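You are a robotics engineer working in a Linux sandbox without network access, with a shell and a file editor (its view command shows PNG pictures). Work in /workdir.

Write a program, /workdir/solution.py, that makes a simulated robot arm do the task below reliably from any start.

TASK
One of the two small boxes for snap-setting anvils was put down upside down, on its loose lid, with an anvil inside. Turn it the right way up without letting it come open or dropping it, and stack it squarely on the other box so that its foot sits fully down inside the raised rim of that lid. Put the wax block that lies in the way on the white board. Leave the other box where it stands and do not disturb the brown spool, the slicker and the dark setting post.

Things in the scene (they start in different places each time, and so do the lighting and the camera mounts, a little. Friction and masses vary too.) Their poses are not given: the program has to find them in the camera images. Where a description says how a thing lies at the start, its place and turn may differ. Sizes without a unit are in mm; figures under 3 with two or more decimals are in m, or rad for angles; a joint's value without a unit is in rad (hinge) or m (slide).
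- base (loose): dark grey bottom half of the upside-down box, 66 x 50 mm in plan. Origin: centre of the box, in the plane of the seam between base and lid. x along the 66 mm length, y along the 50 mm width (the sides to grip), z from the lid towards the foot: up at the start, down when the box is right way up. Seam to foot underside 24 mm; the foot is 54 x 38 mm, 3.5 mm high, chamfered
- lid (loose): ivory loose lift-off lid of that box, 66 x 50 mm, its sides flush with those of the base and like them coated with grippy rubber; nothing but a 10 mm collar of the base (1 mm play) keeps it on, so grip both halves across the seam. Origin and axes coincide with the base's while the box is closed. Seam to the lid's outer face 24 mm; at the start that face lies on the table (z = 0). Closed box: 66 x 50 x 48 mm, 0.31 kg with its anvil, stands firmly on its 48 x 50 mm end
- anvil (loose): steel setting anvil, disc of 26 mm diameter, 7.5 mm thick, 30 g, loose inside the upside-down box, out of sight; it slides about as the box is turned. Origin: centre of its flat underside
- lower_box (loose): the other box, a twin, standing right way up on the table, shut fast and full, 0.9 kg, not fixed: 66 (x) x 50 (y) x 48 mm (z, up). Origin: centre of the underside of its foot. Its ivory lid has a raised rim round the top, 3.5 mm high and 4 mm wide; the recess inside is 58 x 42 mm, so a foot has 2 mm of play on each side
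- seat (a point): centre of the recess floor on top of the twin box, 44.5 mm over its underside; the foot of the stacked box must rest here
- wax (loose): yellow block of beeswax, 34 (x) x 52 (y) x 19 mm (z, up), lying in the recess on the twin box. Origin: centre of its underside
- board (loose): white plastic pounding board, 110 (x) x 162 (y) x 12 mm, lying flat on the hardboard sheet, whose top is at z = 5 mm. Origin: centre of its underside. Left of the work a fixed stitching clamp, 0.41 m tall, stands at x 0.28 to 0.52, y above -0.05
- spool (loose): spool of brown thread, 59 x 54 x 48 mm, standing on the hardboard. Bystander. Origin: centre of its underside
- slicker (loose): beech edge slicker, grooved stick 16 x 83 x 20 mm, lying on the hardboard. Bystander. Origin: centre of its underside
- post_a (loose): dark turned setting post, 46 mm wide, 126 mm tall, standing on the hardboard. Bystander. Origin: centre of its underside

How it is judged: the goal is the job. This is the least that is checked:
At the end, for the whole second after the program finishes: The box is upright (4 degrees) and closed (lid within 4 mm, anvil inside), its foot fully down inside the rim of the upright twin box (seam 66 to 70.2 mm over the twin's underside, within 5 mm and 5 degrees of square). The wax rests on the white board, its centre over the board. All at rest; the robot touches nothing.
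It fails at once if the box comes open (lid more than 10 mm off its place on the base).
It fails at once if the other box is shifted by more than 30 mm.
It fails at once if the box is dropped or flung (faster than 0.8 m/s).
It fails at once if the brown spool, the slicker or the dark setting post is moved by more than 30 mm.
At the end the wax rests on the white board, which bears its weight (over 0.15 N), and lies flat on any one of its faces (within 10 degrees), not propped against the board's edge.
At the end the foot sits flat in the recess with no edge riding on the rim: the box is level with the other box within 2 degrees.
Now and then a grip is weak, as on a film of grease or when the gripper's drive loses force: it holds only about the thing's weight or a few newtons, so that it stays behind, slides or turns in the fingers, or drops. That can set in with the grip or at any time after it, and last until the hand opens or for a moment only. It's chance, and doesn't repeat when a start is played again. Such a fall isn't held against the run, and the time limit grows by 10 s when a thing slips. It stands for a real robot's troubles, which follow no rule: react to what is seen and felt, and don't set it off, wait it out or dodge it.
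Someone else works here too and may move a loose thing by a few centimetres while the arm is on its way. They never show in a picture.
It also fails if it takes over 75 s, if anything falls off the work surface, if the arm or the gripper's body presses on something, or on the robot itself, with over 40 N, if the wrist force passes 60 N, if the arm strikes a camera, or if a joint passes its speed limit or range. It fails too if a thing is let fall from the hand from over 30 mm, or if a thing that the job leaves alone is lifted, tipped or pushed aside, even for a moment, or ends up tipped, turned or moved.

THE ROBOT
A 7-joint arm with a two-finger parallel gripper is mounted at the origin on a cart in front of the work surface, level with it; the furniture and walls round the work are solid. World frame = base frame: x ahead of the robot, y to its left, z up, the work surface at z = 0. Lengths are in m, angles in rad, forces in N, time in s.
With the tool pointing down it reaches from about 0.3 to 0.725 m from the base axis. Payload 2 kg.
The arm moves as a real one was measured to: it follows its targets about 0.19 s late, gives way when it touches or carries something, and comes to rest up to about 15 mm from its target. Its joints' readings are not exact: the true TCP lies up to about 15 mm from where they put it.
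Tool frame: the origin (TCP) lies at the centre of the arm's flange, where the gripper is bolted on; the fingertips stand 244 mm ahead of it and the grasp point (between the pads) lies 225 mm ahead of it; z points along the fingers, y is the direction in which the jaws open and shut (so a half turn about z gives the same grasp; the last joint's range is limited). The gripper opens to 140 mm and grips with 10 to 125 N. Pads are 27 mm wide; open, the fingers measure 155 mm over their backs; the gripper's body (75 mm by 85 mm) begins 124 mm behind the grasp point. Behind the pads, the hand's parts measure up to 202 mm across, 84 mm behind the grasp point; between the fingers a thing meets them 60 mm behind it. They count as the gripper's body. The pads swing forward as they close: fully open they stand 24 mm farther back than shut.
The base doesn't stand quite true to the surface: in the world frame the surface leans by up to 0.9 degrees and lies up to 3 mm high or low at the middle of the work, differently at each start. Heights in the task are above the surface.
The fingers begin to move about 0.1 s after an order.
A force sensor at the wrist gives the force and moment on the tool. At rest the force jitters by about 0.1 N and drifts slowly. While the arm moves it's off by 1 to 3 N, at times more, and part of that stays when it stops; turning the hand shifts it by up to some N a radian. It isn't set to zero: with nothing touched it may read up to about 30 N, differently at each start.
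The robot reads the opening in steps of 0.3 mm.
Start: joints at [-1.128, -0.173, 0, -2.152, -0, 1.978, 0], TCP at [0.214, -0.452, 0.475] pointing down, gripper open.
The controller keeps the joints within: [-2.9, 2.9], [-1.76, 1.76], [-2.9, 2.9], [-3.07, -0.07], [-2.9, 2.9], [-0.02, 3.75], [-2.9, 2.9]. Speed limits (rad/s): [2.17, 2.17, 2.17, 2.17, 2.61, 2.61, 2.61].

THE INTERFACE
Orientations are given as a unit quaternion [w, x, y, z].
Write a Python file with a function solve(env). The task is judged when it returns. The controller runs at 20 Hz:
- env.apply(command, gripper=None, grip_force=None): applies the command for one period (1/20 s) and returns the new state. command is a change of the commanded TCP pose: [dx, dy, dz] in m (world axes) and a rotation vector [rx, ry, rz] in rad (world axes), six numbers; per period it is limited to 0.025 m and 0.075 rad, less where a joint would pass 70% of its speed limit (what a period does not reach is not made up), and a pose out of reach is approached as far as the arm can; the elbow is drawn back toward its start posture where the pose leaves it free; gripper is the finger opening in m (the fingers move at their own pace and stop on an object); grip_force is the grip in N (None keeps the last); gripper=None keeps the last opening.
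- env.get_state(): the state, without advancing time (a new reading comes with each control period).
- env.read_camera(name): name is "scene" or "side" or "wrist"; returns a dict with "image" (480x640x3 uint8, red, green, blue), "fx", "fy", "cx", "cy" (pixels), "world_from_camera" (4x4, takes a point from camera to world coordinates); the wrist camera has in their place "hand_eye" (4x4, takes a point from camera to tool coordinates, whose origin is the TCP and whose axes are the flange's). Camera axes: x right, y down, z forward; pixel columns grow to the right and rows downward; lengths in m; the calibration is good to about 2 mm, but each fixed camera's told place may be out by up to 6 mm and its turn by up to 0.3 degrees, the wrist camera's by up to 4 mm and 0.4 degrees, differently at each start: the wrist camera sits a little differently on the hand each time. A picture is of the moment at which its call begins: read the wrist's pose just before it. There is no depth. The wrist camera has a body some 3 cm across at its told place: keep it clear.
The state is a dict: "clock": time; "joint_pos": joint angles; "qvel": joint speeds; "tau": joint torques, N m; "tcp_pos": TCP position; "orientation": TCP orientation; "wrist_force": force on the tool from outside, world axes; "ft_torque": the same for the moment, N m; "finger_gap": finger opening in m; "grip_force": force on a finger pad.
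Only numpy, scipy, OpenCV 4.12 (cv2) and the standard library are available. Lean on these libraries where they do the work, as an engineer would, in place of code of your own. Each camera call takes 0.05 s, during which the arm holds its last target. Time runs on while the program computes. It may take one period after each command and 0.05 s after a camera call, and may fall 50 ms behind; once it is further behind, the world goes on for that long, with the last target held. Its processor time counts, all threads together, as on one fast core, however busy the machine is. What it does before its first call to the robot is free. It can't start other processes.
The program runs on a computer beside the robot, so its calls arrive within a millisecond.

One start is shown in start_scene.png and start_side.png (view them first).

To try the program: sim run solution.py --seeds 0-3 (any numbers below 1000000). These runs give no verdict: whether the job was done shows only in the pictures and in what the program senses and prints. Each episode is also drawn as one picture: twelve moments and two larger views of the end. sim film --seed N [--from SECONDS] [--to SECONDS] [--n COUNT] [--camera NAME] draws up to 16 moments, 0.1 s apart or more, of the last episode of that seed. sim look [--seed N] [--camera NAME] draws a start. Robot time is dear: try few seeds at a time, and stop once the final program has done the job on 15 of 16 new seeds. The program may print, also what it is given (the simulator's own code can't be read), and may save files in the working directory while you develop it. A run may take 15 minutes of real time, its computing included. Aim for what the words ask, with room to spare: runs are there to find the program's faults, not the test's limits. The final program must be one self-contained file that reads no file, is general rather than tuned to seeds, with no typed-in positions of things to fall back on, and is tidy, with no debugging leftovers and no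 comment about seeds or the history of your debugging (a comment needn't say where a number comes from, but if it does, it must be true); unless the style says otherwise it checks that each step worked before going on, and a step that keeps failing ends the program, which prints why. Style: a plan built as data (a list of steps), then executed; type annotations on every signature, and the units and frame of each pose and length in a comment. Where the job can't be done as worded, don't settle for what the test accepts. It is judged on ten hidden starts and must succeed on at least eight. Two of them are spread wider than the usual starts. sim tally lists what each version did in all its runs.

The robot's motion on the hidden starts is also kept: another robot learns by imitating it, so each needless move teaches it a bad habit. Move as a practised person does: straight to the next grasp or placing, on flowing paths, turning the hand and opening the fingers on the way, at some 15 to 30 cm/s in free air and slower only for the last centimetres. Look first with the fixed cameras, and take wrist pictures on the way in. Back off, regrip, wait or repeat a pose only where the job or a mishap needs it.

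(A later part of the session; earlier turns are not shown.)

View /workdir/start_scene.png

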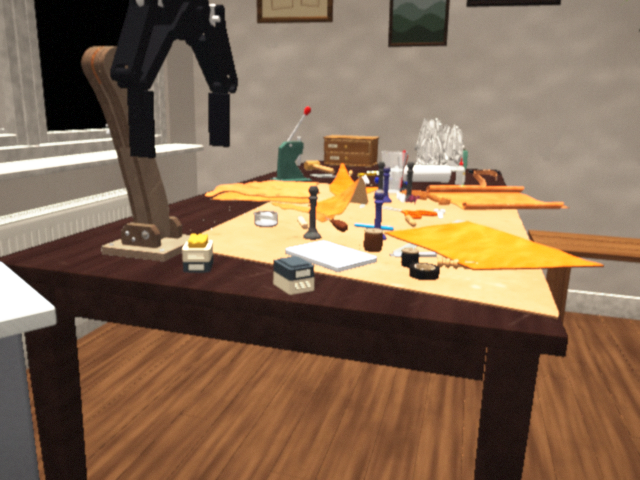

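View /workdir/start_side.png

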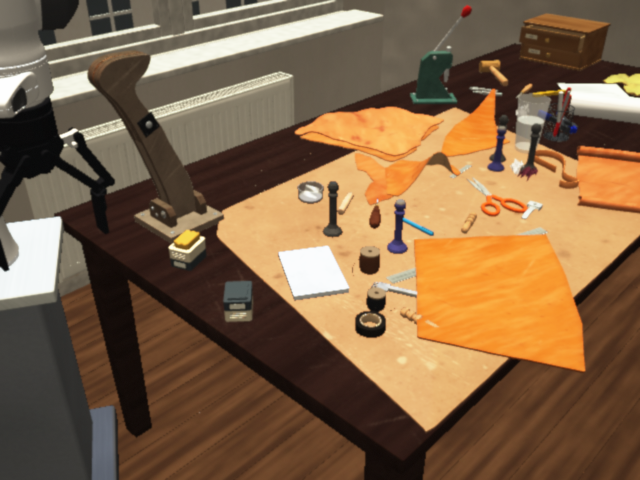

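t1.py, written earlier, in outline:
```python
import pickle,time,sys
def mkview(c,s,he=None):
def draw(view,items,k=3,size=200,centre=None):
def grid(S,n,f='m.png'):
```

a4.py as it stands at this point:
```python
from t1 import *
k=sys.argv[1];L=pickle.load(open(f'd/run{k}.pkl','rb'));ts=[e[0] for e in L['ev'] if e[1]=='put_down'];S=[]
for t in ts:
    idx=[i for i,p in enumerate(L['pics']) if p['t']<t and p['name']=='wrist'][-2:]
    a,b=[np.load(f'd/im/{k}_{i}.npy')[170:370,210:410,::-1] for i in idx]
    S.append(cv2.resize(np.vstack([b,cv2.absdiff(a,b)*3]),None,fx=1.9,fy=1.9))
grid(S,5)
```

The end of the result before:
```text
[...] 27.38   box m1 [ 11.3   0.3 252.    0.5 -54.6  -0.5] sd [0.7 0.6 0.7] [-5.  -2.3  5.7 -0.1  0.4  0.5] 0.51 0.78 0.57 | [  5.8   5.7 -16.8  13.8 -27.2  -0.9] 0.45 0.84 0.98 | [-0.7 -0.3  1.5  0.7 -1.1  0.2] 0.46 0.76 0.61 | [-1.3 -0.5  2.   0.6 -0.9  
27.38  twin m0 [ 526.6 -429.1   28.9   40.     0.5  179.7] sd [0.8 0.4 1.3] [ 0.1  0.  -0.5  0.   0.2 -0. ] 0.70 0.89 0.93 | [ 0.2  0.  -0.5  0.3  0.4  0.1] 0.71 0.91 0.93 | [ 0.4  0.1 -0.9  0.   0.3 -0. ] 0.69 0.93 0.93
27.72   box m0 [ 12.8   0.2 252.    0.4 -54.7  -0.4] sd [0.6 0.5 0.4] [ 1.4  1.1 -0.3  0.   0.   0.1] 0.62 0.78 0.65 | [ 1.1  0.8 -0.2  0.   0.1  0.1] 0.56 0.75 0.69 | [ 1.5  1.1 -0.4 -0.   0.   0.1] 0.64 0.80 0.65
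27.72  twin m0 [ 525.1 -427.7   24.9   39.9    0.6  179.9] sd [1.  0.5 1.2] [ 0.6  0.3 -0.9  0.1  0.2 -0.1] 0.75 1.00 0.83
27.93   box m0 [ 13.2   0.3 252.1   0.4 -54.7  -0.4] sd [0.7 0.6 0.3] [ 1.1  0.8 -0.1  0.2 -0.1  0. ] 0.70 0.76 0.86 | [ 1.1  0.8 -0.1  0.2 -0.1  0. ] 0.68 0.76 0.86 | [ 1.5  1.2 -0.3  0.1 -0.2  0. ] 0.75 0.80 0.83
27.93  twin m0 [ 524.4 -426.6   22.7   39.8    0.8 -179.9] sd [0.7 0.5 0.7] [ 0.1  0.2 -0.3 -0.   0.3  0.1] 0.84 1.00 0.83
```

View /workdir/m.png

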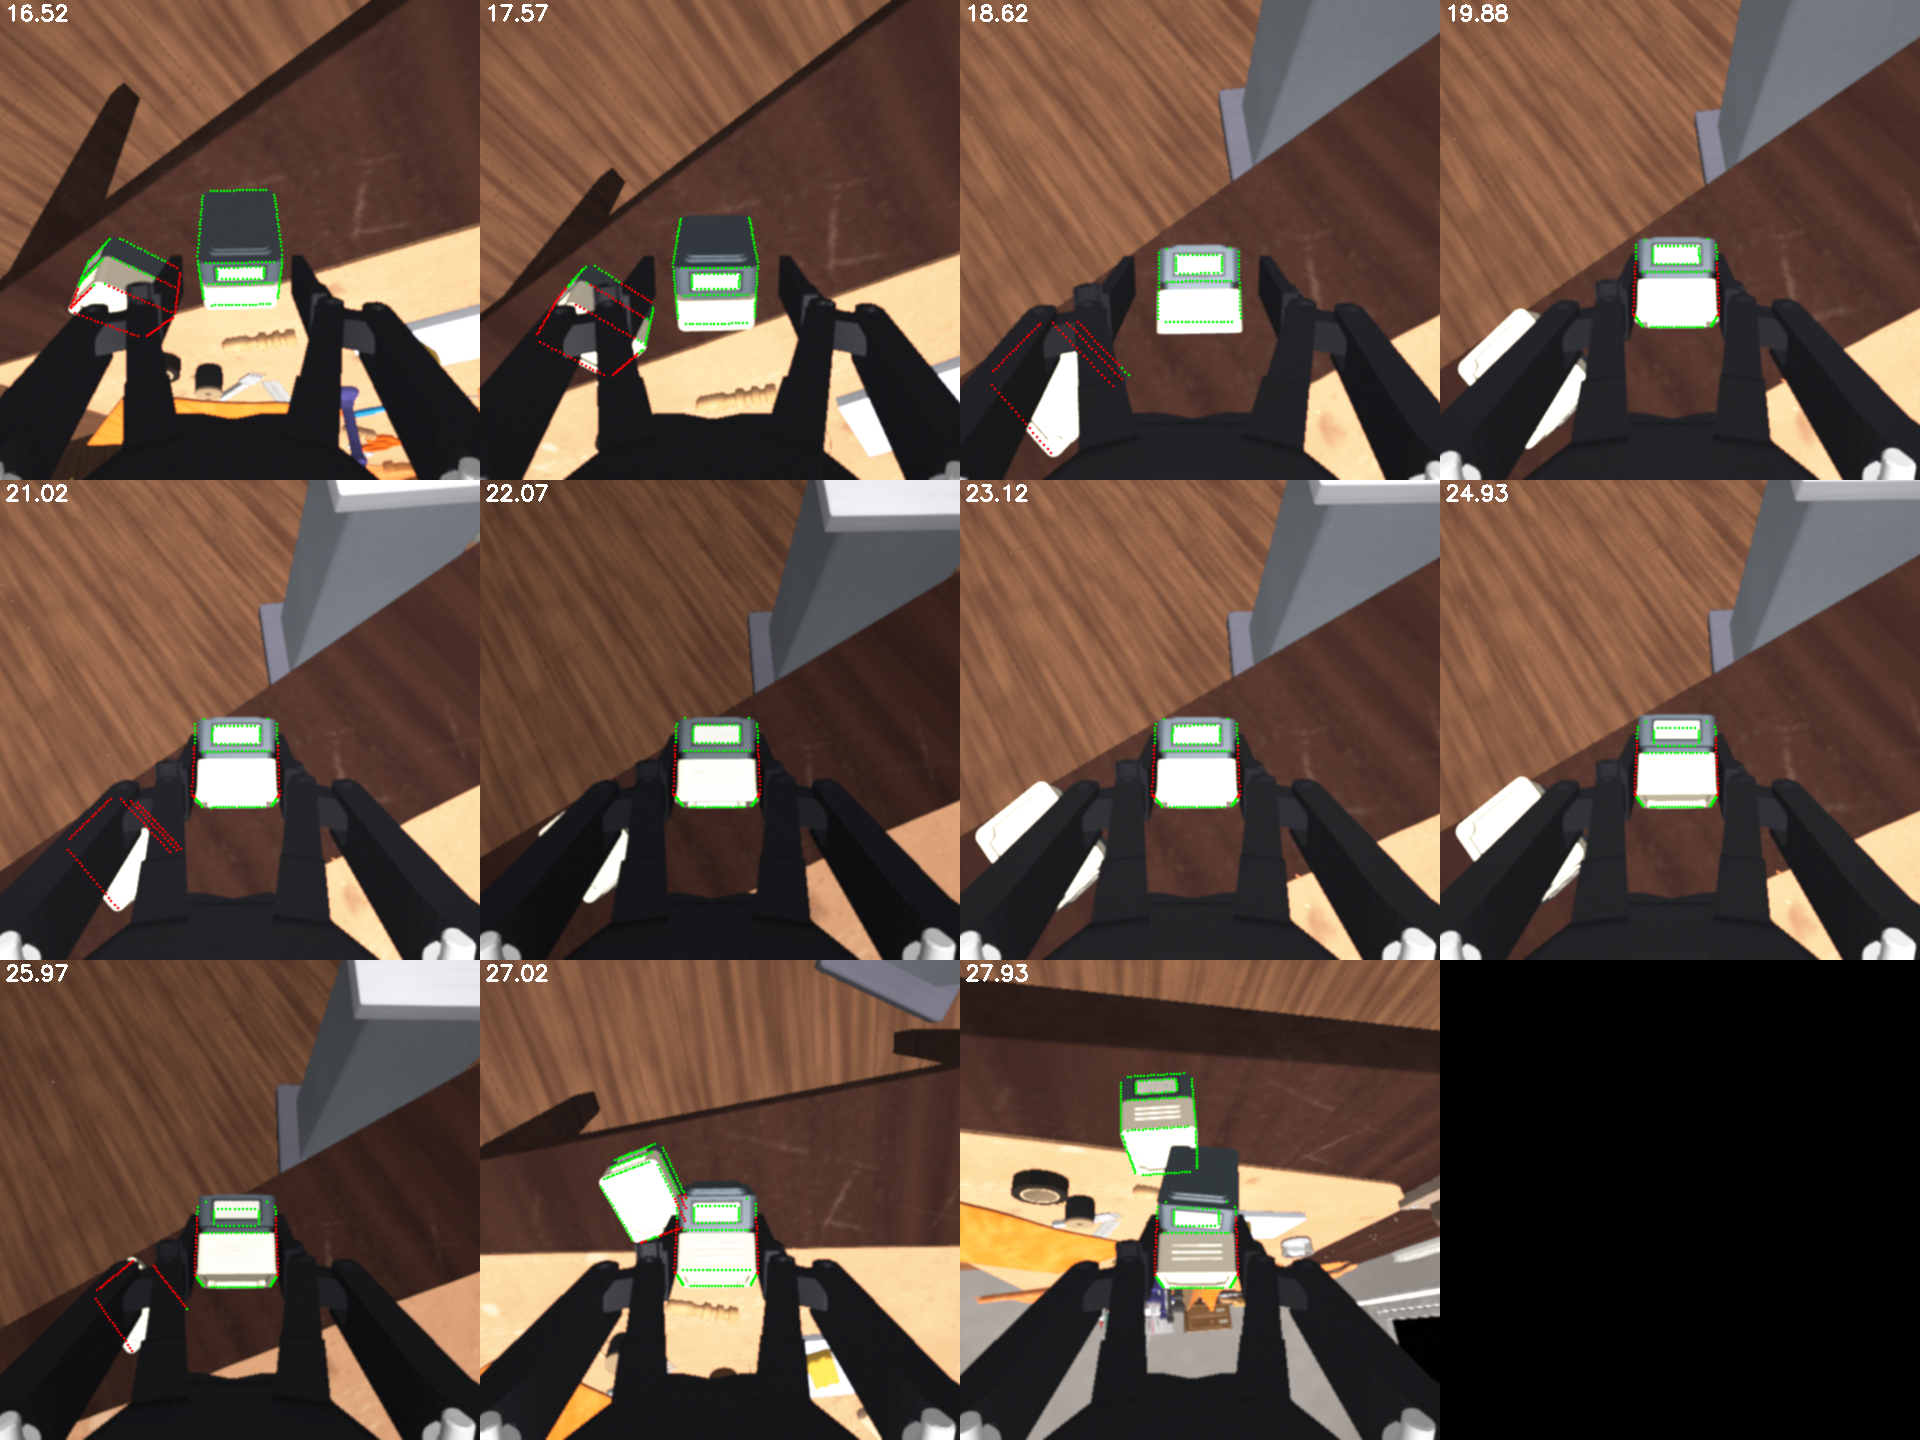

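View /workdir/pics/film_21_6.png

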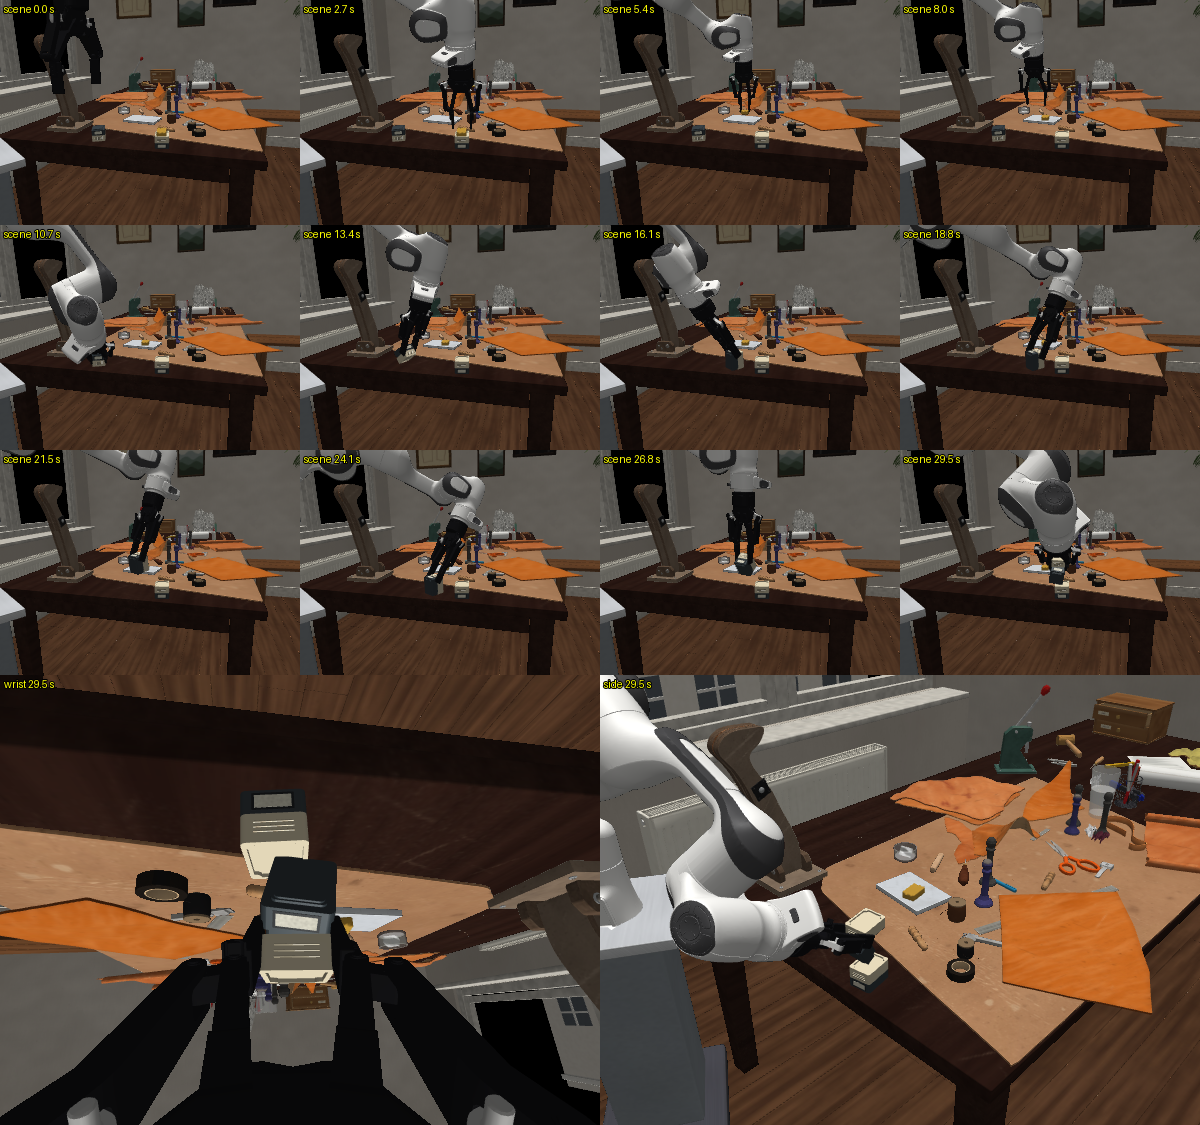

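```bash
cd /workdir && cat > zm.py <<'EOF'
from t1 import *
k=sys.argv[1];t0,t9=map(float,sys.argv[2:4]);n=int(sys.argv[4]) if len(sys.argv)>4 else 1
L=pickle.load(open(f'd/run{k}.pkl','rb'));S=[]
for i,p in [(i,p) for i,p in enumerate(L['pics']) if t0<=p['t']<=t9 and p['name']=='wrist'][::n][:24]:
    im=cv2.resize(cv2.getRectSubPix(np.load(f'd/im/{k}_{i}.npy')[...,::-1].copy(),(150,170),(315,262)),None,fx=2,fy=2,interpolation=cv2.INTER_CUBIC);cv2.putText(im,'%.2f'%p['t'],(5,20),0,.7,(0,255,0),2);S.append(im)
grid(S,6)
EOF
python3 zm.py 6 10 18.8; python3 an.py 6 t 14.5 17.2 | cut -c1-220;  python3 an.py 6 u 10 16.6 | grep box| cut -c1-150
```

View /workdir/m.png

```text
14.53 [ 460.8 -302.2   90.3  -31.2  -15.1    0.5] err [-0.3  1.8  0.2 -0.6  0.5  0.3] trim [-1.6 -0.8  1.9 -0.1 -0.  -0.2] F [-8.6 19.3 -0.1] push 0.0 45.5 100
14.57 [ 462.  -304.    90.8  -29.1  -16.6    0.7] err [-0.8  2.4  0.1 -1.   0.8  0.4] trim [-1.6 -0.8  1.9 -0.1 -0.  -0.2] F [-8.4 18.6 -0.9] push 0.1 45.5 100
14.68 [ 463.4 -308.    91.2  -25.5  -19.2    0.7] err [-2.5  2.8 -0.3 -1.7  1.4  0.4] trim [-1.6 -0.8  1.9 -0.1 -0.  -0.2] F [-8.2 17.4 -0.9] push -0.7 45.5 100
14.72 [ 463.1 -309.9   91.1  -24.1  -20.     0.5] err [-3.7  2.1 -0.9 -1.7  1.5  0.3] trim [-1.6 -0.8  1.9 -0.1 -0.  -0.2] F [-8.6 18.4 -1. ] push -0.4 45.5 100
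14.78 [ 463.1 -311.4   91.2  -23.   -20.7    0.5] err [-4.5  1.9 -1.  -1.9  1.7  0.3] trim [-1.6 -0.8  1.9 -0.2 -0.  -0.2] F [-9.2 18.1 -1.8] push -0.9 45.5 100
14.82 [ 464.  -312.6   91.9  -21.9  -21.6    0.5] err [-4.6  2.1 -0.6 -2.2  1.9  0.3] trim [-1.6 -0.9  1.9 -0.2 -0.1 -0.2] F [-9.5 18.2 -1.6] push -1.3 45.5 100
14.88 [ 465.5 -313.3   92.9  -20.8  -22.5    0.6] err [-4.1  2.7  0.1 -2.3  1.9  0.4] trim [-1.7 -0.9  1.9 -0.2 -0.1 -0.2] F [-8.6 18.2 -1.7] push -1.2 45.5 100
14.93 [ 467.  -313.6   93.9  -19.6  -23.4    0.7] err [-3.3  3.6  0.9 -2.4  1.8  0.5] trim [-1.7 -0.9  1.8 -0.2 -0.1 -0.2] F [-8.9 18.3 -1. ] push -0.9 45.5 100
15.03 [ 468.8 -313.7   94.7  -17.3  -25.     0.7] err [-3.2  5.8  1.5 -2.3  1.8  0.5] trim [-1.7 -0.9  1.8 -0.2 -0.1 -0.1] F [-9.9 18.3 -0.5] push 0.1 45.5 100
15.07 [ 469.1 -314.1   94.6  -16.3  -25.5    0.7] err [-3.4  6.1  1.3 -2.   1.8  0.5] trim [-1.8 -1.   1.7 -0.2 -0.1 -0.1] F [-8.5 18.5 -1. ] push 0.2 45.5 100
15.12 [ 469.6 -315.1   94.4  -15.6  -26.1    0.7] err [-3.4  6.   1.4 -2.1  1.8  0.5] trim [-1.8 -1.1  1.7 -0.2 -0.1 -0.1] F [-8.  19.7 -1.1] push -0.1 45.5 100
15.18 [ 470.5 -316.5   94.3  -14.9  -26.7    0.7] err [-3.1  5.4  1.8 -2.2  1.7  0.4] trim [-1.9 -1.2  1.6 -0.2 -0.2 -0.1] F [-8.7 19.  -1.3] push -0.3 45.5 100
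15.22 [ 471.5 -318.4   93.9  -14.   -27.4    0.6] err [-2.7  4.3  2.2 -2.2  1.7  0.4] trim [-1.9 -1.3  1.5 -0.2 -0.2 -0. ] F [-7.9 19.3 -1. ] push -0.2 45.5 100
15.28 [ 472.5 -320.6   93.1  -13.2  -28.1    0.4] err [-2.3  3.   2.4 -2.2  1.6  0.2] trim [-1.9 -1.3  1.5 -0.2 -0.2 -0. ] F [-8.7 18.4 -1.4] push 0.1 45.5 100
15.38 [ 473.7 -324.8   90.   -11.4  -29.2   -0. ] err [-2.3  0.5  2.  -2.1  1.7 -0.3] trim [-2.  -1.4  1.4 -0.2 -0.2  0. ] F [-8.3 19.3 -1.4] push 0.0 45.5 100
15.43 [ 473.6 -326.3   87.7  -10.7  -29.5   -0.1] err [-2.6 -0.4  0.6 -2.   1.8 -0.3] trim [-2.1 -1.5  1.3 -0.2 -0.3  0.1] F [-8.1 18.6 -1.4] push -0.4 45.5 100
15.47 [ 473.8 -326.5   85.2  -10.1  -29.7    0.1] err [-2.9 -0.  -0.5 -2.1  2.  -0.2] trim [-2.2 -1.5  1.2 -0.2 -0.3  0.1] F [-9.6 18.1 -1.6] push -0.5 45.5 100
15.53 [ 474.1 -325.9   82.8   -9.5  -30.1    0.4] err [-3.   1.3 -1.2 -2.2  2.2  0.2] trim [-2.3 -1.6  1.1 -0.2 -0.4  0.2] F [-8.8 18.  -1.5] push -0.5 45.5 100
15.57 [ 474.3 -325.6   80.7   -9.   -30.5    0.6] err [-3.1  1.9 -2.1 -2.2  2.1  0.5] trim [-2.5 -1.8  1.  -0.3 -0.4  0.2] F [-9.3 18.8 -2.3] push -0.8 45.5 100
15.62 [ 474.2 -326.    79.1   -8.7  -30.7    0.8] err [-3.3  1.8 -2.9 -2.2  2.1  0.6] trim [-2.7 -2.   0.9 -0.3 -0.5  0.3] F [-8.8 18.4 -1.8] push -1.1 45.5 100
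15.72 [ 474.5 -327.4   77.5   -8.4  -31.3    0.7] err [-3.1  0.6 -1.9 -2.1  1.8  0.6] trim [-2.8 -2.1  0.8 -0.3 -0.6  0.4] F [-8.7 18.7 -1.4] push -0.4 45.5 100
15.78 [ 474.9 -327.7   77.    -8.3  -31.5    0.7] err [-2.8  0.4 -1.5 -2.1  1.6  0.5] trim [-3.  -2.2  0.8 -0.4 -0.7  0.5] F [-8.5 18.3 -1.3] push -0.2 45.5 100
15.82 [ 475.2 -327.9   76.5   -8.2  -31.6    0.6] err [-2.4  0.2 -0.6 -2.   1.5  0.5] trim [-3.1 -2.3  0.7 -0.4 -0.8  0.6] F [-8.2 18.3 -1.7] push -0.2 45.5 100
15.88 [ 475.5 -328.    75.9   -8.1  -31.7    0.6] err [-2.2  0.2  0.1 -2.   1.4  0.5] trim [-3.3 -2.4  0.5 -0.4 -0.9  0.7] F [-8.3 18.3 -1.8] push -0.4 45.5 100
15.93 [ 475.6 -328.    75.1   -8.1  -31.8    0.6] err [-2.   0.2  0.5 -1.9  1.3  0.4] trim [-3.4 -2.5  0.4 -0.5 -0.9  0.8] F [-8.8 18.1 -1.8] push -0.4 45.5 100
15.97 [ 475.7 -328.    74.2   -8.   -31.9    0.6] err [-2.   0.2  0.7 -1.9  1.3  0.4] trim [-3.6 -2.6  0.2 -0.5 -1.   0.9] F [-8.5 18.8 -1.2] push -0.1 45.5 100
16.07 [ 475.6 -327.7   71.9   -7.8  -32.     0.6] err [-2.   0.5  0.7 -1.7  1.2  0.4] trim [-3.7 -2.7  0.  -0.5 -1.1  1. ] F [-9.5 18.7 -0.5] push 0.7 45.5 100
16.12 [ 476.3 -327.9   71.8   -7.8  -32.1    0.6] err [-1.4  0.3  1.3 -1.7  1.   0.4] trim [-3.8 -2.8 -0.2 -0.5 -1.1  1.1] F [-9.1 18.7  0.7] push 1.6 45.5 100
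16.18 [ 476.7 -328.2   71.7   -7.7  -32.2    0.5] err [-0.9  0.   2.2 -1.6  0.9  0.4] trim [-3.9 -2.9 -0.3 -0.6 -1.2  1.1] F [-9.8 19.1  2.1] push 2.9 45.5 100
16.23 [ 477.1 -328.2   71.6   -7.7  -32.4    0.5] err [-0.5 -0.   3.1 -1.6  0.8  0.4] trim [-4.  -3.  -0.6 -0.6 -1.2  1.2] F [-10.6  19.3   2.8] push 4.0 45.5 100
16.27 [ 477.3 -328.2   71.5   -7.6  -32.5    0.5] err [-0.4  0.   3.  -1.5  0.7  0.3] trim [-4.  -3.  -0.6 -0.6 -1.2  1.2] F [-10.5  19.7   3.3] push 4.7 45.5 100
16.32 [ 477.3 -328.2   71.4   -7.6  -32.6    0.5] err [-0.4  0.1  3.  -1.5  0.6  0.3] trim [-4.  -3.  -0.6 -0.6 -1.2  1.2] F [-11.2  20.    3.3] push 5.1 45.5 100
16.38 [ 477.3 -328.1   71.4   -7.5  -32.6    0.4] err [-0.4  0.1  3.  -1.4  0.6  0.3] trim [-4.  -3.  -0.6 -0.6 -1.2  1.2] F [-10.8  19.    2.7] push 4.5 45.5 100
16.43 [ 477.4 -328.2   71.3   -7.5  -32.6    0.5] err [-0.2  0.   2.9 -1.4  0.6  0.3] trim [-4.  -3.  -0.6 -0.6 -1.2  1.2] F [-8.4 18.7  1.1] push 3.3 55.3 0
16.48 [ 478.  -328.6   71.8   -7.5  -32.7    0.4] err [ 0.4 -0.4  3.4 -1.4  0.5  0.3] trim [-4.  -3.  -0.6 -0.6 -1.2  1.2] F [-8.5 18.4  1.8] push 2.8 67.9 0
16.52 [ 478.8 -329.2   72.6   -7.5  -32.7    0.4] err [ 1.1 -1.   4.2 -1.4  0.5  0.2] trim [-4.2 -3.1 -0.8 -0.6 -1.3  1.3] F [-8.3 18.3  2.2] push 3.3 70.5 0
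16.62 [ 479.4 -329.9   73.1   -7.5  -32.8    0.3] err [ 1.7 -1.7  4.7 -1.4  0.4  0.2] trim [-4.4 -3.1 -1.2 -0.6 -1.3  1.4] F [-8.6 18.1  1.4] push 2.4 79.0 0
16.68 [ 479.  -329.7   72.1   -7.5  -32.7    0.4] err [ 1.4 -1.5  3.7 -1.4  0.4  0.2] trim [-4.5 -3.2 -1.5 -0.6 -1.3  1.4] F [-8.1 18.7  1.9] push 1.6 79.9 0
16.73 [ 478.4 -329.5   70.8   -7.4  -32.6    0.4] err [ 0.8 -1.3  2.5 -1.4  0.5  0.2] trim [-4.7 -3.2 -1.7 -0.6 -1.3  1.5] F [-8.5 18.   1.5] push 0.3 79.9 0
16.77 [ 477.7 -329.4   69.3   -7.2  -32.2    0.4] err [ 0.  -1.3  1.  -1.2  0.5  0.2] trim [-4.7 -3.2 -1.8 -0.7 -1.3  1.5] F [-8.9 18.2  1. ] push -1.1 79.9 0
16.82 [ 476.9 -329.4   67.8   -7.1  -31.7    0.4] err [-0.8 -1.4 -0.4 -1.1  0.6  0.2] trim [-4.8 -3.2 -1.8 -0.7 -1.3  1.5] F [-9.1 19.   1.4] push -1.2 79.9 0
16.88 [ 476.  -329.5   66.6   -7.   -30.9    0.4] err [-1.7 -1.5 -1.6 -1.   0.8  0.2] trim [-4.8 -3.2 -1.8 -0.7 -1.3  1.5] F [-8.8 19.7  1.8] push -0.8 79.9 0
16.98 [ 474.9 -329.5   65.5   -7.   -28.9    0.4] err [-3.  -1.6 -2.4 -1.   0.9  0.3] trim [-4.8 -3.2 -1.8 -0.7 -1.4  1.6] F [-9.2 17.4  2.1] push -0.3 79.9 0
17.02 [ 475.5 -329.    65.5   -7.1  -28.2    0.5] err [-2.5 -1.1 -2.4 -1.2  1.   0.3] trim [-4.8 -3.2 -1.8 -0.7 -1.4  1.6] F [-9.3 17.2  1.1] push -0.4 79.9 0
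17.07 [ 476.1 -328.4   65.6   -7.1  -27.4    0.3] err [-2.  -0.5 -2.2 -1.1  1.   0.2] trim [-4.8 -3.2 -1.8 -0.7 -1.4  1.6] F [-9.5 18.5  2.6] push -0.0 79.9 0
17.12 [ 476.8 -328.3   66.    -7.   -26.6    0.2] err [-1.4 -0.4 -1.7 -1.1  0.9  0. ] trim [-4.8 -3.2 -1.8 -0.7 -1.4  1.6] F [-8.6 18.6  1.9] push 0.4 79.9 0
17.18 [ 477.9 -328.1   66.6   -6.9  -25.8   -0. ] err [-0.5 -0.3 -0.9 -1.   0.6 -0.2] trim [-4.9 -3.2 -1.8 -0.7 -1.4  1.6] F [-9.3 18.5  1.6] push 0.0 79.9 0
10.32   box m0 [ 417.6 -182.    24.2   54.7    1.1    0.5] sd [0.3 0.3 0.4] [ 0.1  0.2 -0.1 -0.1  0.2  0.1] 0.97 1.00 1.00
10.82   box m0 [ -14.1   -0.   252.6 -179.9  -55.7 -179.9] sd [0.4 0.5 0.6] [-0.  -0.   0.1 -0.   0.1 -0. ] 0.99 0.80 1.00
11.42   box m0 [ -14.1   -0.   252.6 -179.9  -55.8 -179.9] sd [0.3 0.4 0.5] [-0. -0.  0. -0.  0.  0.] 0.99 0.80 1.00
11.77   box m0 [ -14.1    0.   252.6 -179.9  -55.8 -179.9] sd [0.3 0.4 0.5] [-0. -0.  0. -0.  0.  0.] 0.99 0.80 1.00
12.12   box m0 [ -14.1   -0.   252.5 -180.   -55.8 -179.9] sd [0.3 0.4 0.5] [-0. -0.  0. -0.  0.  0.] 0.97 0.80 1.00
12.47   box m0 [ -14.1    0.   252.6 -180.   -55.8 -179.8] sd [0.3 0.3 0.5] [ 0.  0. -0.  0.  0.  0.] 0.97 0.80 1.00
12.82   box m0 [ -14.1    0.   252.6 -180.   -55.8 -179.8] sd [0.3 0.3 0.5] [ 0.   0.  -0.1  0.  -0.   0. ] 0.99 0.80 1.00
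13.17   box m0 [ -13.5    0.   253.3  179.9  -56.  -179.8] sd [0.3 0.3 0.5] [ 0.   0.1 -1.2 -0.4 -0.1  0.2] 0.87 0.80 1.00
13.52   box m0 [ -13.3    0.1  253.7  179.9  -56.2 -179.8] sd [0.3 0.3 0.6] [ 0.   0.  -0.8 -0.1 -0.1  0.1] 0.82 0.80 1.00
13.88   box m0 [ -13.2    0.   253.8  179.8  -56.3 -179.8] sd [0.3 0.3 0.6] [ 0.1 -0.   0.  -0.2 -0.2  0.1] 0.74 0.80 0.97
14.22   box m0 [ -13.3   -0.   253.4  179.8  -56.6 -179.8] sd [0.3 0.3 0.6] [-0.2  0.2  1.3 -0.6 -0.7  0.1] 0.97 0.80 0.97
14.57   box m0 [ -13.4   -0.   253.3  179.8  -56.8 -179.8] sd [0.4 0.3 0.5] [-0.2  0.2  0.6 -0.2 -0.4  0. ] 0.87 0.80 0.98
14.92   box m0 [ -13.4   -0.1  253.3  179.8  -56.9 -179.8] sd [0.4 0.3 0.5] [-0.1  0.   0.1 -0.  -0.1  0. ] 0.86 0.80 0.96
15.27   box m0 [ -13.4   -0.1  253.4  179.8  -56.8 -179.8] sd [0.4 0.3 0.5] [ 0.2 -0.  -0.3  0.   0.1  0. ] 0.83 0.81 0.96
15.62   box m0 [ -13.4   -0.1  253.5  179.8  -56.8 -179.9] sd [0.5 0.3 0.5] [ 0.1 -0.  -0.2  0.   0.1  0. ] 0.82 0.81 0.97
15.97   box m0 [ -13.4   -0.1  253.5  179.8  -56.8 -179.9] sd [0.5 0.3 0.5] [ 0.1 -0.  -0.1  0.   0.1  0. ] 0.82 0.81 0.96
16.52   box m0 [ 480.9 -327.5   38.9 -135.5   89.    51.2] sd [0.7 0.4 0.8] [ 0.  0. -0. -0.  0.  0.] 0.75 1.00 0.96 | [-0.   0.   0.   0.   0.   0.1]
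```

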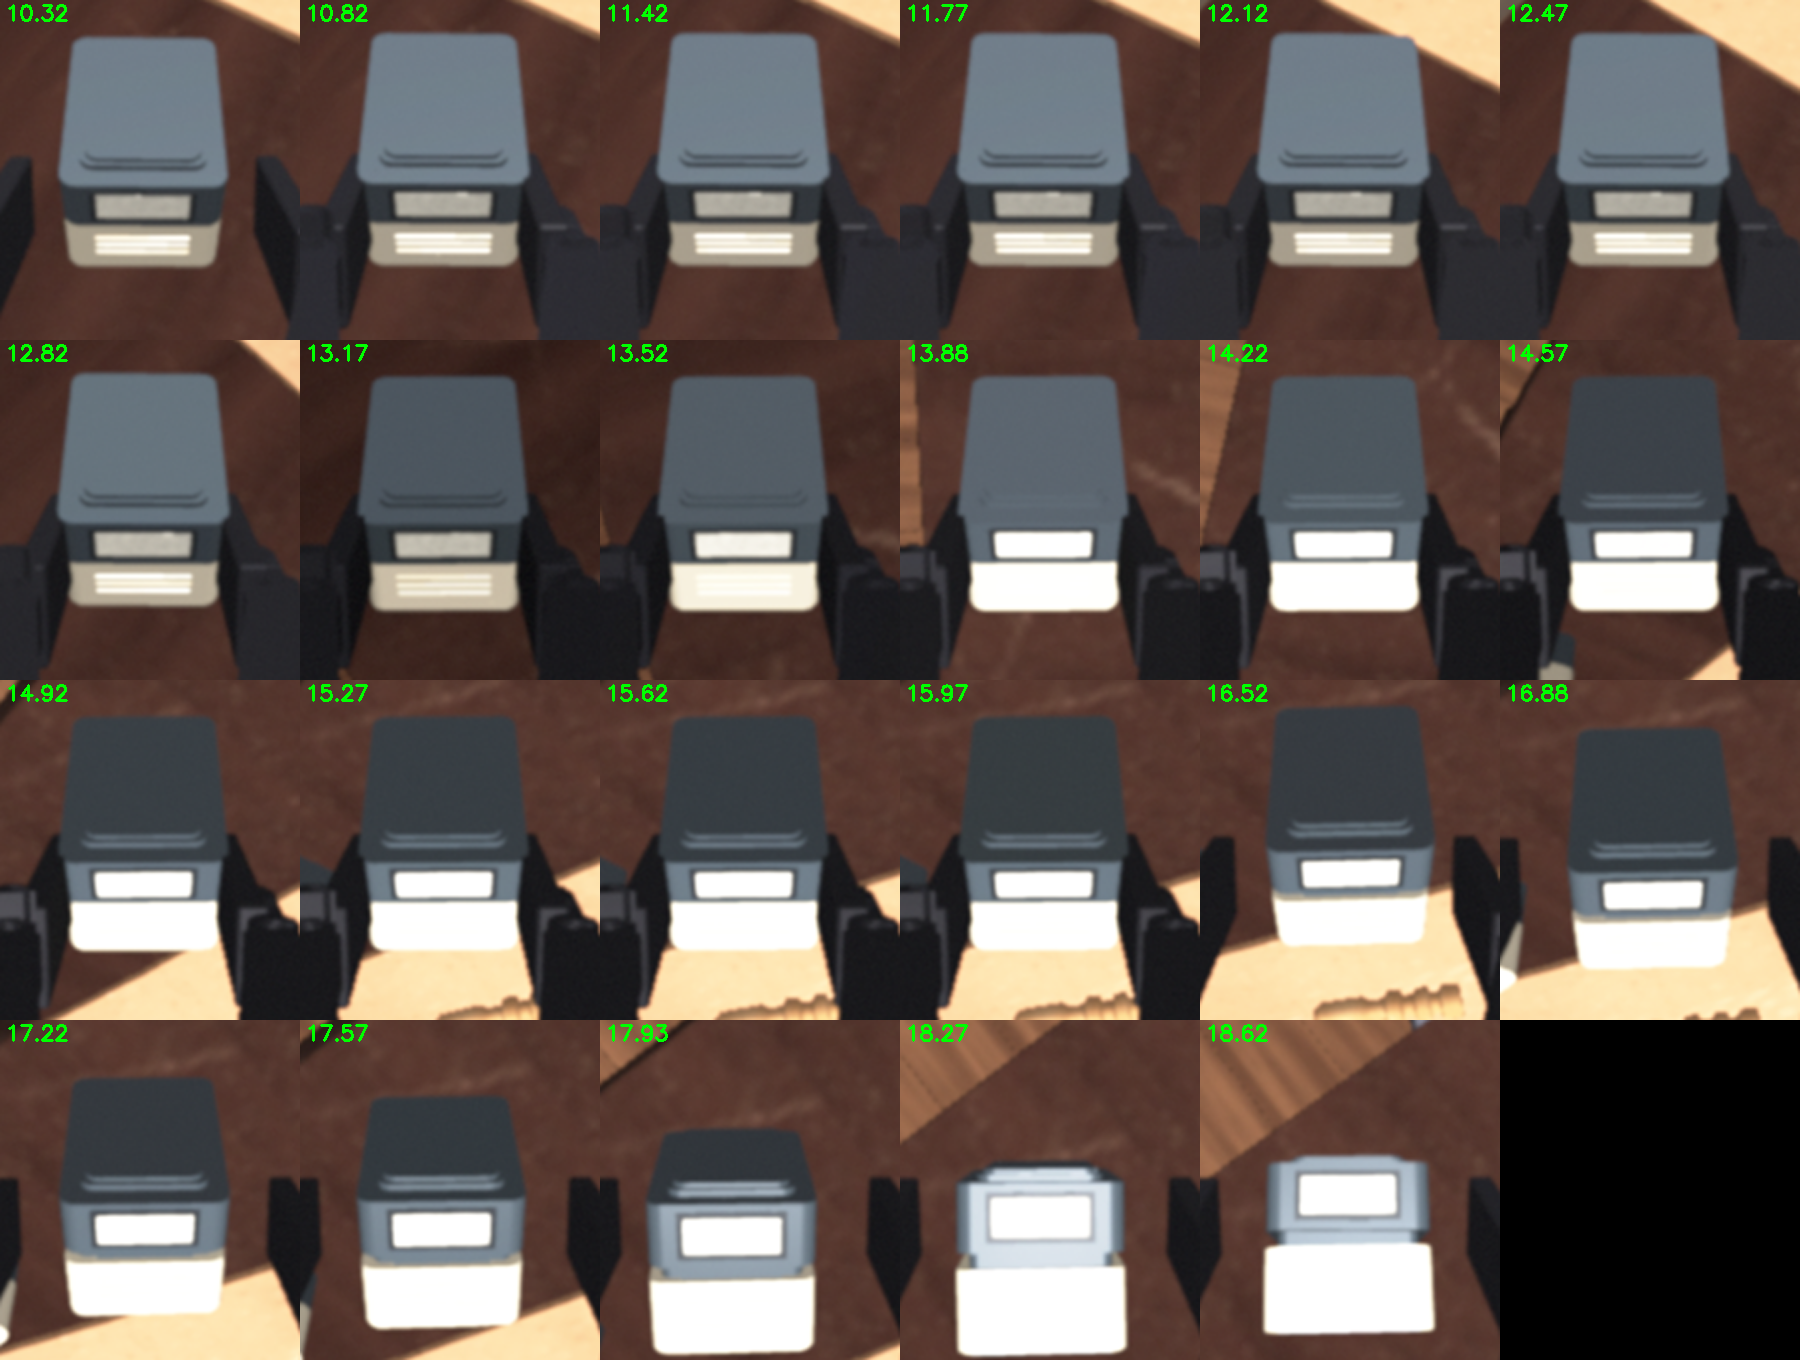

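```bash
cd /workdir && cat > zr.py <<'EOF'
from t1 import *
S=[]
for k in sys.argv[1:]:
    L=pickle.load(open(f'd/run{k}.pkl','rb'));ev=L['ev']
    tr=[e[0] for e in ev if e[1]=='release'][1]
    P=[(i,p) for i,p in enumerate(L['pics']) if p['name']=='wrist'];j=max(n for n,(i,p) in enumerate(P) if p['t']<tr)
    tp=[e[0] for e in ev if e[1] in('place','put_down') and e[0]>tr][0];m=max(n for n,(i,p) in enumerate(P) if p['t']<tp)
    for i,p in [P[j],P[j+1],P[m-3],P[m-2],P[m-1],P[m]]:
        im=cv2.resize(cv2.getRectSubPix(np.load(f'd/im/{k}_{i}.npy')[...,::-1].copy(),(150,170),(315,262)),None,fx=2,fy=2,interpolation=cv2.INTER_CUBIC);cv2.putText(im,'%s %.2f'%(k,p['t']),(5,20),0,.7,(0,255,0),2);S.append(im)
grid(S,6)
EOF
python3 zr.py 3 4 5 7 6; for a in "3 14.6 15.3" "4 15.6 16.3" "5 16 16.7" "7 16.4 17.1"; do set -- $a; python3 an.py $1 t $2 $3 | cut -c1-50,51-95,135-220; echo; done
```

View /workdir/m.png

```text
14.62 [ 510.3 -365.6   61.8   53.2  -45.6    0. ] err [ 0.1  1.3  0.7  0.2  0.3 -0. ] trim [-0.0.5  -8.1] push -0.2 45.8 100
14.68 [ 510.7 -365.5   61.1   53.1  -45.7    0. ] err [ 0.6  1.4  0.7  0.2  0.2 -0. ] trim [-1.1.4  -6.6] push 0.5 45.8 100
14.72 [ 510.8 -365.6   61.    53.1  -45.8    0. ] err [ 0.7  1.3  1.6  0.2  0.1 -0. ] trim [-1.0.7  -6.1] push 1.5 45.8 100
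14.78 [ 510.7 -365.9   61.1   53.   -45.9    0. ] err [ 0.5  1.   2.7  0.1  0.  -0. ] trim [-1.0.8  -7.2] push 1.2 45.8 100
14.82 [ 510.6 -366.    61.    53.   -46.     0. ] err [ 0.4  0.9  3.6  0.  -0.1 -0. ] trim [-1.1.1  -5.6] push 1.5 45.8 100
14.88 [ 510.5 -366.1   61.    52.9  -46.2    0. ] err [ 0.4  0.8  4.6 -0.1 -0.3 -0. ] trim [-1.0.8  -4.8] push 2.7 45.8 100
14.97 [ 510.5 -366.3   60.9   52.8  -46.3    0. ] err [ 0.3  0.6  5.5 -0.2 -0.5 -0. ] trim [-1.0.6  -2.6] push 4.9 45.8 100
15.03 [ 510.5 -366.3   60.9   52.8  -46.4    0. ] err [ 0.4  0.6  5.5 -0.2 -0.5 -0. ] trim [-1.0.8  -3.5] push 5.2 45.8 100
15.07 [ 510.6 -366.3   61.    52.8  -46.4    0. ] err [ 0.4  0.6  5.6 -0.2 -0.5 -0. ] trim [-1.0.4  -4.1] push 4.4 45.8 100
15.12 [ 510.9 -366.4   60.7   52.8  -46.3   -0. ] err [ 0.8  0.5  5.3 -0.1 -0.5 -0.1] trim [-1.1.6  -5.1] push 3.6 55.9 0
15.18 [ 511.5 -366.2   60.8   52.9  -46.4   -0.1] err [ 1.4  0.7  5.4 -0.1 -0.5 -0.1] trim [-1.1.3  -5.1] push 3.1 68.3 0
15.22 [ 512.2 -365.9   61.1   53.   -46.4   -0.2] err [ 2.1  1.   5.7  0.  -0.6 -0.2] trim [-1.1.1  -5.4] push 2.4 70.8 0

15.64 [ 484.  -345.3   73.4 -130.1  -30.7   -0.5] err [-1.8 -0.6  1.5  0.2  0.1 -0.4] trim [ 4.0.8 -28.3] push -0.5 45.8 100
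15.69 [ 483.6 -345.4   73.2 -130.1  -30.7   -0.6] err [-2.3 -0.7  2.4  0.2  0.  -0.4] trim [ 4.1.  -28.4] push -0.5 45.8 100
15.74 [ 483.  -345.2   72.6 -130.1  -30.9   -0.6] err [-2.8 -0.5  2.9  0.2 -0.1 -0.5] trim [ 4.1.3 -27.8] push 0.1 45.8 100
15.84 [ 482.1 -344.5   70.5 -130.   -31.1   -0.7] err [-3.7  0.2  3.2  0.2 -0.3 -0.6] trim [ 5.1.7 -28.5] push 0.1 45.8 100
15.89 [ 481.8 -344.1   69.2 -130.   -31.2   -0.8] err [-3.9  0.6  2.7  0.3 -0.4 -0.7] trim [ 5.1.7 -28.5] push 0.1 45.8 100
15.94 [ 481.9 -344.    68.  -130.   -31.2   -0.8] err [-3.8  0.8  2.5  0.3 -0.4 -0.6] trim [ 5.4.7 -16.3] push 6.2 45.8 101
15.99 [ 482.1 -344.1   68.1 -130.   -31.3   -0.7] err [-3.7  0.7  2.7  0.3 -0.5 -0.6] trim [ 5.3.3 -24.5] push 8.3 45.8 100
16.04 [ 482.1 -344.3   68.2 -130.   -31.3   -0.7] err [-3.6  0.5  2.7  0.3 -0.5 -0.5] trim [ 5.2.7 -26. ] push 3.2 45.8 100
16.09 [ 482.3 -344.6   68.2 -130.   -31.3   -0.6] err [-3.4  0.2  2.8  0.3 -0.6 -0.5] trim [ 5.2.4 -27.8] push 1.5 45.8 100
16.14 [ 482.5 -345.3   68.2 -130.1  -31.4   -0.5] err [-3.2 -0.5  2.8  0.2 -0.6 -0.4] trim [ 5.2.1 -25.5] push 1.6 55.6 0
16.19 [ 482.5 -346.3   68.4 -130.1  -31.4   -0.4] err [-3.3 -1.5  3.   0.1 -0.6 -0.3] trim [ 5.1.3 -25. ] push 3.0 67.9 0
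16.24 [ 482.3 -347.2   68.7 -130.2  -31.5   -0.3] err [-3.5 -2.4  3.2  0.1 -0.7 -0.2] trim [ 5.1.  -24.6] push 3.4 70.8 0

16.02 [ 484.6 -273.2   71.3    6.8  -33.6    0.2] err [-0.5 -0.9  0.1 -0.7  0.4  0.2] trim [-1.2.1  -8.6] push -0.2 45.5 99
16.07 [ 484.6 -273.1   70.6    6.9  -33.6    0.2] err [-0.5 -0.8  0.5 -0.7  0.4  0.2] trim [-2.2.4  -8.2] push -0.0 45.5 99
16.12 [ 484.8 -273.1   70.1    6.9  -33.7    0.2] err [-0.3 -0.8  1.  -0.7  0.3  0.2] trim [-2.0.6  -5.1] push 1.6 45.5 100
16.18 [ 485.1 -273.2   70.2    6.9  -33.8    0.1] err [ 0.1 -0.9  2.1 -0.6  0.2  0.1] trim [-2.1.6  -6.1] push 2.6 45.5 99
16.23 [ 485.3 -273.3   70.1    6.9  -33.9    0.1] err [ 0.2 -0.9  3.  -0.6  0.1  0.1] trim [-2.0.6  -4.3] push 3.2 45.5 100
16.32 [ 485.5 -273.3   70.     7.   -34.1    0. ] err [ 0.5 -1.   3.9 -0.6 -0.1  0. ] trim [-2.0.9  -3.3] push 4.3 45.5 100
16.38 [ 485.6 -273.3   70.     7.   -34.2   -0. ] err [ 0.6 -1.   3.9 -0.5 -0.1 -0. ] trim [-2.1.   -3.9] push 4.5 45.5 100
16.43 [ 485.7 -273.3   70.1    7.1  -34.2   -0.1] err [ 0.6 -1.   4.  -0.5 -0.1 -0. ] trim [-2.1.7  -5.2] push 3.6 45.5 100
16.48 [ 485.8 -273.4   69.9    7.1  -34.1   -0. ] err [ 0.7 -1.   3.8 -0.5 -0.1 -0. ] trim [-2.2.   -5.1] push 3.0 55.6 0
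16.52 [ 486.4 -273.8   70.4    7.1  -34.2   -0.1] err [ 1.4 -1.4  4.3 -0.5 -0.2 -0.1] trim [-2.2.2  -5.1] push 3.0 67.9 0
16.57 [ 487.3 -274.3   71.2    7.1  -34.3   -0.2] err [ 2.3 -2.   5.1 -0.4 -0.3 -0.2] trim [-2.2.9  -5.4] push 2.9 70.5 0
16.68 [ 488.2 -274.9   71.7    7.2  -34.3   -0.2] err [ 3.1 -2.6  5.6 -0.4 -0.3 -0.2] trim [-2.2.5  -4.6] push 2.6 79.0 0

16.43 [ 488.5 -342.9   67.1   19.1  -35.     0.4] err [ 0.3  1.   2.2 -0.6 -0.   0.4] trim [-1.4.3 -23.1] push -0.2 45.5 99
16.48 [ 488.3 -342.9   66.1   19.1  -35.     0.4] err [ 0.2  1.   2.3 -0.6 -0.   0.4] trim [-1.4.7 -22.8] push -0.1 45.5 99
16.53 [ 488.2 -343.1   64.9   19.1  -35.     0.4] err [ 0.   0.8  2.1 -0.6 -0.   0.4] trim [-1.4.8 -22.9] push 0.0 45.5 99
16.58 [ 488.  -343.2   63.6   19.1  -34.9    0.4] err [-0.1  0.6  1.8 -0.5 -0.   0.3] trim [-1.4.4 -23. ] push -0.0 45.5 99
16.63 [ 488.5 -343.5   63.2   19.2  -35.     0.3] err [ 0.3  0.4  2.4 -0.5 -0.1  0.3] trim [-1.4.2 -20.6] push 1.1 45.5 100
16.73 [ 488.9 -343.7   63.1   19.2  -35.1    0.2] err [ 0.7  0.2  3.4 -0.5 -0.2  0.2] trim [-1.3.9 -19.3] push 4.2 45.5 100
16.78 [ 488.9 -343.7   63.1   19.2  -35.1    0.2] err [ 0.7  0.1  3.4 -0.5 -0.2  0.2] trim [-1.2.9 -18. ] push 4.3 45.5 100
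16.83 [ 489.  -343.7   63.1   19.2  -35.1    0.2] err [ 0.8  0.1  3.4 -0.5 -0.2  0.2] trim [-1.3.1 -18.7] push 4.7 45.5 100
16.88 [ 489.2 -343.8   63.    19.2  -35.1    0.2] err [ 1.   0.   3.3 -0.5 -0.2  0.2] trim [-1.4.4 -20. ] push 3.6 55.3 0
16.93 [ 489.9 -344.3   63.6   19.2  -35.1    0.1] err [ 1.7 -0.4  3.8 -0.4 -0.2  0.1] trim [-1.4.8 -19.3] push 3.2 67.6 0
16.98 [ 490.7 -345.    64.4   19.3  -35.2   -0. ] err [ 2.5 -1.2  4.7 -0.4 -0.3 -0. ] trim [-2.4.6 -20.6] push 2.9 70.5 0
17.08 [ 491.3 -345.8   64.8   19.3  -35.2   -0.1] err [ 3.1 -1.9  5.1 -0.4 -0.3 -0.1] trim [-2.3.6 -19.6] push 2.9 79.0 0
```

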